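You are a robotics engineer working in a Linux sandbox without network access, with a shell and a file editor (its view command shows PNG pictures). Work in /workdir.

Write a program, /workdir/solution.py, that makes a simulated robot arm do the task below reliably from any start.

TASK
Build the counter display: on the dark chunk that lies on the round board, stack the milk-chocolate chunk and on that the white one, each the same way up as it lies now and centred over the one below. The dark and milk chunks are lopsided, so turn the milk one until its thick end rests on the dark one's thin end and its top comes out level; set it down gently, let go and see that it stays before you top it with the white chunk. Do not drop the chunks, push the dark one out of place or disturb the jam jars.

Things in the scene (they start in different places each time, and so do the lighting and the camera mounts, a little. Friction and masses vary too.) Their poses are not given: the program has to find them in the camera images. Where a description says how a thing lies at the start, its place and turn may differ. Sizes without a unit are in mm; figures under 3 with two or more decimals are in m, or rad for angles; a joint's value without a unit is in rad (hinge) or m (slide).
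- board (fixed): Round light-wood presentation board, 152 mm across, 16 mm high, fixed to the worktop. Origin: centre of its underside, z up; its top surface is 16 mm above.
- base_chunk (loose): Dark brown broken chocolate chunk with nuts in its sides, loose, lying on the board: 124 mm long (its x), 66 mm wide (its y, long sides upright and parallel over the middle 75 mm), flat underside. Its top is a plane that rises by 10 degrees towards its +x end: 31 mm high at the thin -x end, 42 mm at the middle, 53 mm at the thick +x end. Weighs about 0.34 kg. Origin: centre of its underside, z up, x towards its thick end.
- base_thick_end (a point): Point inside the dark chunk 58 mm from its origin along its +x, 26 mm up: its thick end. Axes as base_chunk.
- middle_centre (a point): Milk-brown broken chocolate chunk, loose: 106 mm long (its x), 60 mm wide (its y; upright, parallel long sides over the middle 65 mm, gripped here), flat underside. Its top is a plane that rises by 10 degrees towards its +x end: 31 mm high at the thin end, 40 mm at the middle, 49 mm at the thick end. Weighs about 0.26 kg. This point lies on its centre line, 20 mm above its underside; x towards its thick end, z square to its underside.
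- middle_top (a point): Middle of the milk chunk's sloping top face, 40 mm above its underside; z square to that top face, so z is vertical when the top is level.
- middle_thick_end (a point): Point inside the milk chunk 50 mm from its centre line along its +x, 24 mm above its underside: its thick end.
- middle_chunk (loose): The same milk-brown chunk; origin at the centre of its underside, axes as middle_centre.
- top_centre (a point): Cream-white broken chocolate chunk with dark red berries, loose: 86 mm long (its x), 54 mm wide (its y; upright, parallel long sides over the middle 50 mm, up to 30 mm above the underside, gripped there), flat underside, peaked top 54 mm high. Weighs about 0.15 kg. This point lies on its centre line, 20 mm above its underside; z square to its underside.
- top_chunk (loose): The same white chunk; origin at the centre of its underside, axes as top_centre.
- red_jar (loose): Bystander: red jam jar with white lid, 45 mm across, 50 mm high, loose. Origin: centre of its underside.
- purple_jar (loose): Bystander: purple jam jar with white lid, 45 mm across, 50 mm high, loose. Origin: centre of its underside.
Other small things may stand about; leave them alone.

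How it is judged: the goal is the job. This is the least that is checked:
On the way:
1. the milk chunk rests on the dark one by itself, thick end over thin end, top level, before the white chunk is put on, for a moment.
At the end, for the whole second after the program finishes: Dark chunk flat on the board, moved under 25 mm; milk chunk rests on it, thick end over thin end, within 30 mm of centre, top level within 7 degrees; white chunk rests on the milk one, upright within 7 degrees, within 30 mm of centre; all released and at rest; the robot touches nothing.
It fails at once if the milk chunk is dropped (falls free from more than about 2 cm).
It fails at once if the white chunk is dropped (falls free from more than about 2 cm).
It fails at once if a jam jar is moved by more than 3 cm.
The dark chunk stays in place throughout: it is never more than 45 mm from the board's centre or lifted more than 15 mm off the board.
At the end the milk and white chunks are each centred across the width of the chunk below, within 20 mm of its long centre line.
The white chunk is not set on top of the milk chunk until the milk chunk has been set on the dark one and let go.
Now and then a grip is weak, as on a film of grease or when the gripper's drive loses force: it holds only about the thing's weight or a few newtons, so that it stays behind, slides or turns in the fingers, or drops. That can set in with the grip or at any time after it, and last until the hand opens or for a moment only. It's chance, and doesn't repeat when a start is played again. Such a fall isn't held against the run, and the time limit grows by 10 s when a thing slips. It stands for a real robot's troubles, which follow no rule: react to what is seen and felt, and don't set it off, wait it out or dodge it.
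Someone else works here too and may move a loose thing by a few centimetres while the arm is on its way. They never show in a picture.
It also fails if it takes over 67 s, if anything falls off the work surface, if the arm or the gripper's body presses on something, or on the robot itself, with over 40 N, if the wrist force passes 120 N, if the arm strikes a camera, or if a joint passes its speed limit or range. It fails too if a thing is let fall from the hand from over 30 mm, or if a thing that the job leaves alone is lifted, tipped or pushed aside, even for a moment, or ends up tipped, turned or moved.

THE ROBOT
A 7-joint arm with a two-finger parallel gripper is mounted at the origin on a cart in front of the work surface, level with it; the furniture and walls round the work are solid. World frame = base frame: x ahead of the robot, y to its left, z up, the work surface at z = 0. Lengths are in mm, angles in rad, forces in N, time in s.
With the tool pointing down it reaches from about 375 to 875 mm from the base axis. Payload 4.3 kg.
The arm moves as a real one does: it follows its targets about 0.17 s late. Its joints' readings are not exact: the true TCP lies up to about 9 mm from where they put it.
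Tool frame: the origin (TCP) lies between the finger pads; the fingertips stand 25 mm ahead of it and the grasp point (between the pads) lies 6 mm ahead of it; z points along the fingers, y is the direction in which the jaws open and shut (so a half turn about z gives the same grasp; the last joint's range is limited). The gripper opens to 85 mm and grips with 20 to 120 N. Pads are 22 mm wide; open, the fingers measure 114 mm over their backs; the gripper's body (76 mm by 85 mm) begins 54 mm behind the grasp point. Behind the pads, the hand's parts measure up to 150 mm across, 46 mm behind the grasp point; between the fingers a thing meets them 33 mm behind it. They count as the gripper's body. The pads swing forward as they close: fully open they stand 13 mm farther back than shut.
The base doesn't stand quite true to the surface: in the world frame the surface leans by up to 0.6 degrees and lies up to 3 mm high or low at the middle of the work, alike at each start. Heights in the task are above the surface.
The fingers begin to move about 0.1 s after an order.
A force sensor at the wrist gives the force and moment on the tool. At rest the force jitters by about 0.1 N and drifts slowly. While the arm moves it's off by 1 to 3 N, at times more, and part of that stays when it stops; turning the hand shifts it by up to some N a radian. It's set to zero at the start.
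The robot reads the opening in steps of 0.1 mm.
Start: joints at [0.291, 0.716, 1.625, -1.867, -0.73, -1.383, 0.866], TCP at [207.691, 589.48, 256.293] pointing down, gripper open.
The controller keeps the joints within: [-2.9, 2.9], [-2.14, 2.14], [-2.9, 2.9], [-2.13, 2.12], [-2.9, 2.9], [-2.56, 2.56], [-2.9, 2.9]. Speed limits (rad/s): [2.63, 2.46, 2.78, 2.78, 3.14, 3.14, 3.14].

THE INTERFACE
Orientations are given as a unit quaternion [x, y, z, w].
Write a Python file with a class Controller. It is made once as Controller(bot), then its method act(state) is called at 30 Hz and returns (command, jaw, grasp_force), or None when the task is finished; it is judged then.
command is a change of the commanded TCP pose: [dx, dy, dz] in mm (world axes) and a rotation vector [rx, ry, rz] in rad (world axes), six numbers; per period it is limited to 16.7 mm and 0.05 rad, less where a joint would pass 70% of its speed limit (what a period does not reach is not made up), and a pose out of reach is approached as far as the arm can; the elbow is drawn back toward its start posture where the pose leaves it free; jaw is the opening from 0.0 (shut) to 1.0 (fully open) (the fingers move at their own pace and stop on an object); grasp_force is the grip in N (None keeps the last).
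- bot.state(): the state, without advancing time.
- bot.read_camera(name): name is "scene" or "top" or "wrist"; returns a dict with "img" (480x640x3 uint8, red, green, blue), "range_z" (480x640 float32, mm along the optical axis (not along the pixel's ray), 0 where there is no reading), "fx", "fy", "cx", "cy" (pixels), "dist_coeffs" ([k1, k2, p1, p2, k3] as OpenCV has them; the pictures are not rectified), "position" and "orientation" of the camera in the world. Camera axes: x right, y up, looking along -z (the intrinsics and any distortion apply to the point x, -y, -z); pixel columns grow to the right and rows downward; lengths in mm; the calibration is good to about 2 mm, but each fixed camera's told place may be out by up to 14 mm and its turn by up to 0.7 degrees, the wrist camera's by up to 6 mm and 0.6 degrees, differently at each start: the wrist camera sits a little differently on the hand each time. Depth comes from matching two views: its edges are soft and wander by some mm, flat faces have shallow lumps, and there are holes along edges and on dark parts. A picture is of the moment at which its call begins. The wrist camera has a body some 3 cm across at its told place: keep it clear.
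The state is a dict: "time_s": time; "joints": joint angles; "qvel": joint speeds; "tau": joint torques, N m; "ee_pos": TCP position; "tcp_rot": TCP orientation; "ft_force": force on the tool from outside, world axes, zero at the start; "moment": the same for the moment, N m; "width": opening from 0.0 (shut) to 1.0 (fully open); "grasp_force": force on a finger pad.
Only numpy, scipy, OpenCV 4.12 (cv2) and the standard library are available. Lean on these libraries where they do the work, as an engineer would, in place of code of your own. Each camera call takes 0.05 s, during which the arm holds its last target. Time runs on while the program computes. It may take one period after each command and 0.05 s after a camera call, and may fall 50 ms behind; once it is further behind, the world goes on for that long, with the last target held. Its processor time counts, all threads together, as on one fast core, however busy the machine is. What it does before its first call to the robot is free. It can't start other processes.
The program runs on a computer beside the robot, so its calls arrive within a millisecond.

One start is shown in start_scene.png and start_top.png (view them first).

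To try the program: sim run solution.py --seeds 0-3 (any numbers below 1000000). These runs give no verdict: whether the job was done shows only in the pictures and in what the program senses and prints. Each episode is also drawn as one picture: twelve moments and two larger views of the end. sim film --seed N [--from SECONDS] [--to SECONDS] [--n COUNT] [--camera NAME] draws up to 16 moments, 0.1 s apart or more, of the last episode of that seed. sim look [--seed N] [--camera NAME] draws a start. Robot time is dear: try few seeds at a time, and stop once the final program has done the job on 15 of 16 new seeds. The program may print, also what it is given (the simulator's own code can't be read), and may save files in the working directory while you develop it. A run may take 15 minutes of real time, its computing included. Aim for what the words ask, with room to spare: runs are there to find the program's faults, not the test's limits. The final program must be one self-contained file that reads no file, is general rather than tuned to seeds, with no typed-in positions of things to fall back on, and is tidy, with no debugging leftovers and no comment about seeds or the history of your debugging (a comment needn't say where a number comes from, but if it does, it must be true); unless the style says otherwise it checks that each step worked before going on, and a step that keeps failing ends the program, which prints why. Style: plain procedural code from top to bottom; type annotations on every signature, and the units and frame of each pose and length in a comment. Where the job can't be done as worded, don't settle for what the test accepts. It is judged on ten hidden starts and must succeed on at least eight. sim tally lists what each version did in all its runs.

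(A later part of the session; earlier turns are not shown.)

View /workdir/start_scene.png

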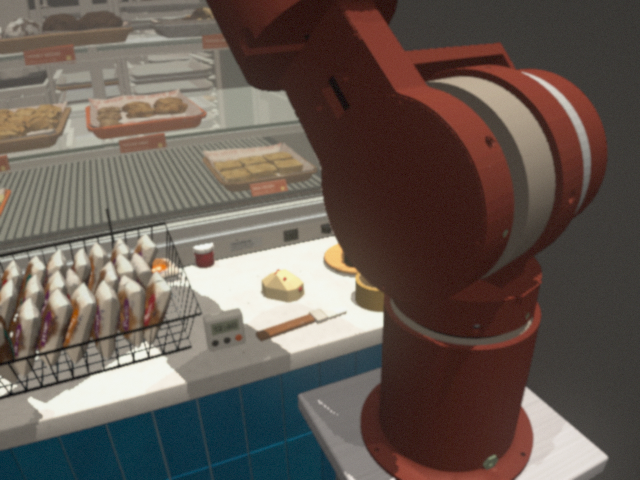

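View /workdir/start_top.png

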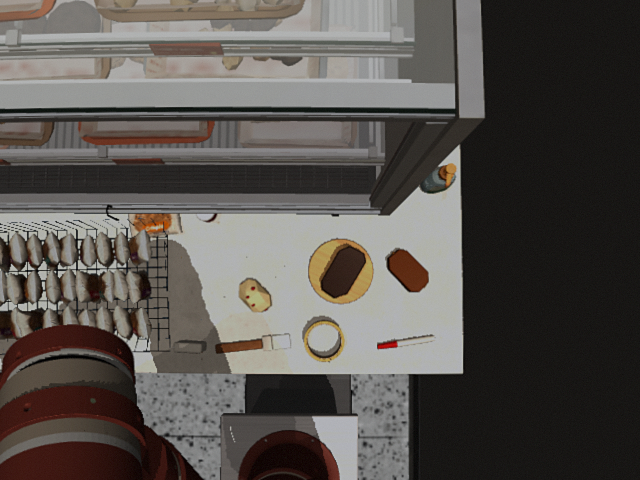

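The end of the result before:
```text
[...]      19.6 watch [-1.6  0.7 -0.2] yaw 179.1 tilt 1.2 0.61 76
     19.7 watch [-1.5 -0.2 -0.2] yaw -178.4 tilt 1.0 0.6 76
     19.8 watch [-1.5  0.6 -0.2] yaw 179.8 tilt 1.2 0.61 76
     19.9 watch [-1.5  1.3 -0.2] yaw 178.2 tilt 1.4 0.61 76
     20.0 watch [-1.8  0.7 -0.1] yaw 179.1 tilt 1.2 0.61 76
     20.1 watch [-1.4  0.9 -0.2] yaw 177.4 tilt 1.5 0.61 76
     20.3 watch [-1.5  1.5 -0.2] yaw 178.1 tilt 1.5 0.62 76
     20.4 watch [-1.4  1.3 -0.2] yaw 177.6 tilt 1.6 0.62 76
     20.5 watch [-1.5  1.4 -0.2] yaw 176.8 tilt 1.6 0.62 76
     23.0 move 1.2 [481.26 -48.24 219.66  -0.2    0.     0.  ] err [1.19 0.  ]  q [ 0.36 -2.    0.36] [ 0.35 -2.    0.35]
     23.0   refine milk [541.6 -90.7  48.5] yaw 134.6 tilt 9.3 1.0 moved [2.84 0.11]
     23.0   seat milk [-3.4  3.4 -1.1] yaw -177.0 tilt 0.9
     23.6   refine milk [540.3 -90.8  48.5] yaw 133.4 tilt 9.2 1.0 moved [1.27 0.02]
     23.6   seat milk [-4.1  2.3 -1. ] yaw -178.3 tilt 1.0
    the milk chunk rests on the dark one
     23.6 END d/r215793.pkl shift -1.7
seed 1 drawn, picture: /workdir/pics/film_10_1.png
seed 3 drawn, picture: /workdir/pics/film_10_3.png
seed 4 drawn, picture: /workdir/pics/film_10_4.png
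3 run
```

```bash
cd /workdir; cat > exp_tail.py <<'E'

def watch(w,n):
    for i in range(n):
        shot=take_shot(w,'wrist');p,sc=_refine0(w,shot,'milk',w.chunks['milk'],FREE);w.chunks['milk']=p
        _p('watch',_d(np.linalg.inv(seat(w,'milk',0.))@p),round(sc,2),round(w.state['width']*85,1))
        yield from wait(2/30)
def lower_and_release(w,goal):
    yield from slide_to(w, shifted(goal, (0, 0, 5)), 40, 7)
    yield from wait(.3);F0=np.zeros(3)
    for i in range(6):
        yield np.zeros(6);F0+=w.state['ft_force']/6
    yield from slide_to(w, shifted(goal, (0, 0, -8)), 4, 3)
    A=seat(w,'milk',0.)[:3,:3]
    for d in([0,1,0],[0,-1,0],[1,0,0],[-1,0,0]):
        for i in range(36):
            f=(w.state['ft_force']-F0)@A
            if i%4==0:_p(d,f,round(np.hypot(*f[:2])/max(f[2],.1),3),(w.state['ee_pos']-goal[:3])@A)
            yield np.r_[A@(np.array(d)*.2+[0,0,np.clip((f[2]-10)*.002,-.03,.03)]),0,0,0]
    for i in range(60):
        f=(w.state['ft_force']-F0)@A
        if i%6==0:_p('unload',f)
        yield np.r_[A@(np.clip((f-[.45,0,2.6])*.002,-.03,.03)),0,0,0]
    w.chunks['milk']=tcp_pose(w.state)@w.held_in_tool;w.held=None
    w.opening=w.state['width']*85+1.5
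    yield from watch(w,14)
    raise SystemExit
def build_display(w):
    try:
        yield from survey(w); yield from stack(w,'milk')
    except (Failure,SystemExit) as e: print(e)
E
(cat solution.py; echo "_refine0=refine"; cat dev_tail.py exp_tail.py) > dev.py; sim run dev.py --seeds 3 | tail -66
```

```text
     16.4 move 0.5 [501.91 -54.9   93.43  -0.2    0.    -0.01] err [2.49 0.  ]  [-0.35 -0.9  -2.81]
     18.8 move 1.8 [501.91 -54.9   80.43  -0.2    0.    -0.01] err [8.51 0.  ] TOUCH [-1.38 -2.04  8.47]
     18.8 [0, 1, 0] [ 0.97 -1.6  11.15] 0.168 [1.11 0.86 0.2 ]
     18.9 [0, 1, 0] [ 0.77 -2.16 11.74] 0.195 [0.95 1.14 0.2 ]
     19.0 [0, 1, 0] [ 0.26 -2.15 11.2 ] 0.193 [0.86 1.68 0.21]
     19.2 [0, 1, 0] [ 0.32 -2.01 10.38] 0.196 [0.73 2.48 0.23]
     19.3 [0, 1, 0] [ 0.29 -1.84  9.9 ] 0.188 [0.59 3.29 0.25]
     19.4 [0, 1, 0] [ 0.16 -1.89  9.29] 0.204 [0.45 4.09 0.27]
     19.6 [0, 1, 0] [ 0.25 -1.48  8.68] 0.172 [0.32 4.88 0.29]
     19.7 [0, 1, 0] [ 0.46 -1.41  8.11] 0.183 [0.19 5.67 0.31]
     19.8 [0, 1, 0] [ 0.47 -1.56  7.56] 0.215 [0.05 6.46 0.33]
     20.0 [0, -1, 0] [-0.   -1.34  7.29] 0.184 [-0.09  7.26  0.35]
     20.1 [0, -1, 0] [ 0.15 -1.18  6.63] 0.179 [-0.2   7.94  0.36]
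     20.2 [0, -1, 0] [-0.04  0.98  5.89] 0.167 [-0.2   7.83  0.38]
     20.4 [0, -1, 0] [0.   0.81 5.61] 0.144 [-0.2   7.77  0.39]
     20.5 [0, -1, 0] [-0.48  0.99  5.75] 0.191 [-0.2   7.74  0.39]
     20.6 [0, -1, 0] [-0.4   0.7   4.23] 0.191 [0.54 6.76 0.44]
     20.8 [0, -1, 0] [-0.42  0.46  4.23] 0.148 [1.21 5.08 0.44]
     20.9 [0, -1, 0] [-0.04  0.8   4.74] 0.168 [1.44 3.76 0.41]
     21.0 [0, -1, 0] [-0.07  1.    4.72] 0.212 [1.58 2.87 0.39]
     21.2 [1, 0, 0] [0.06 0.93 4.82] 0.192 [1.71 2.1  0.37]
     21.3 [1, 0, 0] [-0.08  0.79  4.84] 0.163 [1.83 1.35 0.35]
     21.4 [1, 0, 0] [0.36 0.67 3.47] 0.22 [1.6  0.75 0.39]
     21.6 [1, 0, 0] [-0.35  0.15  1.41] 0.268 [1.33 0.29 0.48]
     21.7 [1, 0, 0] [0.19 0.27 0.38] 0.865 [2.96 0.19 0.83]
     21.8 [1, 0, 0] [ 0.18 -0.14  0.31] 0.715 [4.6  0.33 1.13]
     22.0 [1, 0, 0] [0.   0.31 0.2 ] 1.546 [5.24 1.29 1.01]
     22.1 [1, 0, 0] [-0.29  0.29  2.34] 0.176 [5.84 1.37 0.53]
     22.2 [1, 0, 0] [-0.72  0.18  7.96] 0.093 [6.43 1.18 0.21]
     22.4 [-1, 0, 0] [-0.69 -0.1   4.58] 0.152 [7.39 1.16 0.12]
     22.5 [-1, 0, 0] [-0.72 -0.55  4.7 ] 0.193 [8.08 1.29 0.01]
     22.6 [-1, 0, 0] [-0.48 -0.67  7.26] 0.114 [ 8.51  1.42 -0.12]
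     22.8 [-1, 0, 0] [-0.26 -1.1   7.92] 0.142 [ 8.75  1.56 -0.18]
     22.9 [-1, 0, 0] [ 2.08  0.37 12.91] 0.163 [ 8.53  1.62 -0.25]
     23.0 [-1, 0, 0] [ 4.74  1.13 29.65] 0.164 [ 7.24  1.31 -0.43]
     23.2 [-1, 0, 0] [ 4.41  0.11 25.77] 0.171 [ 6.6   1.19 -0.41]
     23.3 [-1, 0, 0] [ 3.74  0.76 21.13] 0.181 [ 5.78  1.04 -0.37]
     23.4 [-1, 0, 0] [ 3.61  0.58 20.33] 0.18 [ 4.92  0.87 -0.37]
     23.6 unload [ 3.19  0.66 18.36]
     23.8 unload [ 2.36  0.53 14.02]
     24.0 unload [ 1.85  0.56 11.54]
     24.2 unload [0.74 0.31 8.58]
     24.4 unload [1.57 0.58 6.52]
     24.6 unload [0.16 0.12 1.07]
     24.8 unload [0.29 0.11 0.03]
     25.0 unload [ 0.05  0.27 -0.  ]
     25.2 unload [ 0.1   0.24 -0.06]
     25.4 unload [0.25 0.18 0.2 ]
     25.6 watch [0.7 1.9 0.7] yaw -179.5 tilt 0.2 0.67 59.7
     25.7 watch [0.7 1.4 0.7] yaw -178.4 tilt 0.3 0.67 59.7
     25.8 watch [-0.5  0.7 -0.5] yaw -178.6 tilt 1.0 0.68 61.1
     25.9 watch [-3.5  0.8 -0.5] yaw -179.6 tilt 1.1 0.65 61.1
     26.0 watch [-7.2  0.4 -0.5] yaw -179.5 tilt 1.0 0.61 61.1
     26.1 watch [-11.2   0.6  -0.5] yaw 179.4 tilt 1.1 0.58 61.1
     26.3 watch [-16.2   0.8  -0.5] yaw 179.3 tilt 1.1 0.53 61.1
     26.4 watch [-21.3   0.7  -0.5] yaw 177.5 tilt 1.2 0.48 61.1
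     26.5 watch [-27.6   0.5  -0.4] yaw 176.8 tilt 1.2 0.42 61.1
     26.6 watch [-35.2   0.8  -0.4] yaw 175.5 tilt 1.2 0.33 61.1
     26.7 watch [-44.1   0.8  -0.2] yaw 174.0 tilt 1.4 0.26 61.1
     26.9 watch [-55.1   1.9  -0.1] yaw 169.2 tilt 1.2 0.13 61.1
     27.0 watch [-61.8  12.4  -0.6] yaw 137.0 tilt 32.7 -0.03 61.1
     27.1 watch [-55.3  16.2   4.2] yaw 129.8 tilt 70.4 -0.49 61.1
    
     27.2 END d/r215858.pkl shift -2.0
seed 3 drawn, picture: /workdir/pics/film_11_3.png
1 run
```

```bash
cd /workdir; cat > exp_tail.py <<'E'

def watch(w,n):
    for i in range(n):
        shot=take_shot(w,'wrist');p,sc=_refine0(w,shot,'milk',w.chunks['milk'],FREE);w.chunks['milk']=p
        _p('watch',_d(np.linalg.inv(seat(w,'milk',0.))@p),round(sc,2),round(w.state['width']*85,1))
        yield from wait(4/30)
def lower_and_release(w,goal):
    yield from slide_to(w, shifted(goal, (0, 0, 5)), 40, 7)
    yield from wait(.3);F0=np.zeros(3)
    for i in range(6):
        yield np.zeros(6);F0+=w.state['ft_force']/6
    yield from slide_to(w, shifted(goal, (0, 0, -8)), 5, 3)
    A=seat(w,'milk',0.)[:3,:3]
    w.chunks['milk']=tcp_pose(w.state)@w.held_in_tool;w.held=None
    yield from watch(w,1)
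    w0=w.state['width']*85
    for i,o in enumerate(np.r_[np.arange(-10,-3,.3),np.arange(-3,1.5,.08)]):
        w.opening=w0+o
        yield np.zeros(6)
        if i%2==0:_p(round(o,2),round(w.state['width']*85,2),round(w.state['grasp_force'],1),(w.state['ft_force']-F0)@A)
    yield from watch(w,8)
    raise SystemExit
def build_display(w):
    try:
        yield from survey(w); yield from stack(w,'milk')
    except (Failure,SystemExit) as e: print(e)
E
(cat solution.py; echo "_refine0=refine"; cat dev_tail.py exp_tail.py) > dev.py; sim run dev.py --seeds 3 | tail -56
```

```text
     16.3 move 0.5 [498.88 -53.87  92.63  -0.25   0.01  -0.01] err [2.15 0.  ]  [-0.03 -0.82 -2.84]
     18.4 move 1.5 [498.88 -53.87  79.63  -0.25   0.01  -0.01] err [8.38 0.  ] TOUCH [-0.4  -1.78 13.09]
     18.4 watch [1.  0.2 0.2] yaw 179.1 tilt 0.5 0.68 60.1
     18.6 -10.0 60.06 33.6 [ 1.59 -1.78 13.68]
     18.7 -9.4 60.06 33.6 [ 1.64 -1.71 13.67]
     18.7 -8.8 60.06 33.6 [ 1.63 -1.74 13.63]
     18.8 -8.2 60.06 33.6 [ 1.62 -1.72 13.63]
     18.9 -7.6 60.06 33.6 [ 1.62 -1.74 13.63]
     18.9 -7.0 60.06 33.6 [ 1.7  -1.75 13.76]
     19.0 -6.4 60.06 33.6 [ 1.64 -1.74 13.61]
     19.1 -5.8 60.06 33.6 [ 1.6  -1.68 13.57]
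     19.1 -5.2 60.06 33.6 [ 1.59 -1.79 13.56]
     19.2 -4.6 60.06 33.6 [ 1.66 -1.69 13.62]
     19.3 -4.0 60.06 33.6 [ 1.59 -1.63 13.63]
     19.3 -3.4 60.06 33.6 [ 1.67 -1.78 13.69]
     19.4 -3.0 60.06 33.6 [ 1.6  -1.73 13.66]
     19.5 -2.84 60.06 33.6 [ 1.69 -1.73 13.69]
     19.5 -2.68 60.06 33.6 [ 1.63 -1.73 13.61]
     19.6 -2.52 60.06 33.6 [ 1.58 -1.77 13.73]
     19.7 -2.36 60.06 33.6 [ 1.65 -1.68 13.65]
     19.7 -2.2 60.06 33.6 [ 1.7  -1.71 13.65]
     19.8 -2.04 60.06 33.6 [ 1.65 -1.75 13.68]
     19.9 -1.88 60.06 33.6 [ 1.7  -1.66 13.59]
     19.9 -1.72 60.06 33.6 [ 1.66 -1.71 13.67]
     20.0 -1.56 60.06 33.6 [ 1.66 -1.67 13.65]
     20.1 -1.4 60.06 33.6 [ 1.6  -1.6  13.65]
     20.1 -1.24 60.06 33.6 [ 1.6  -1.69 13.57]
     20.2 -1.08 60.06 33.6 [ 1.63 -1.73 13.68]
     20.3 -0.92 60.06 33.6 [ 1.58 -1.67 13.71]
     20.3 -0.76 60.06 33.6 [ 1.66 -1.73 13.67]
     20.4 -0.6 60.06 33.6 [ 1.62 -1.63 13.68]
     20.5 -0.44 60.06 33.6 [ 1.64 -1.74 13.61]
     20.5 -0.28 60.06 33.6 [ 1.72 -1.62 13.7 ]
     20.6 -0.12 60.06 33.6 [ 1.69 -1.63 13.72]
     20.7 0.04 60.06 33.6 [ 1.62 -1.67 13.72]
     20.7 0.2 60.06 30.5 [ 1.02 -1.57 11.69]
     20.8 0.36 60.33 25.0 [ 0.4  -1.12  7.99]
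     20.9 0.52 60.47 19.8 [-0.23 -0.73  5.07]
     20.9 0.68 60.6 15.0 [-0.39 -0.15  3.08]
     21.0 0.84 60.73 10.9 [0.65 0.18 2.79]
     21.1 1.0 60.87 7.1 [0.43 0.13 2.27]
     21.1 1.16 61.0 4.0 [0.41 0.21 1.58]
     21.2 1.32 61.14 1.4 [0.4  0.03 0.66]
     21.3 1.48 61.27 0.2 [0.4  0.01 2.3 ]
     21.3 watch [ 0.1 -0.2 -0.2] yaw 178.7 tilt 1.2 0.69 61.3
     21.5 watch [ 0.2 -0.3 -0.2] yaw -179.9 tilt 1.1 0.69 61.5
     21.6 watch [ 0.2 -0.1 -0.2] yaw 179.2 tilt 1.3 0.69 61.5
     21.8 watch [-0.1 -0.3 -0.1] yaw 179.3 tilt 1.2 0.69 61.5
     22.0 watch [ 0.3  0.7 -0.2] yaw 176.1 tilt 1.7 0.7 61.5
     22.2 watch [ 0.2 -0.2 -0.2] yaw 178.9 tilt 1.2 0.69 61.5
     22.4 watch [ 0.1  0.3 -0.2] yaw 177.7 tilt 1.4 0.7 61.5
     22.6 watch [ 0.2  0.1 -0.1] yaw 177.5 tilt 1.5 0.7 61.5
    
     22.7 END d/r215920.pkl shift -1.8
seed 3 drawn, picture: /workdir/pics/film_12_3.png
1 run
```

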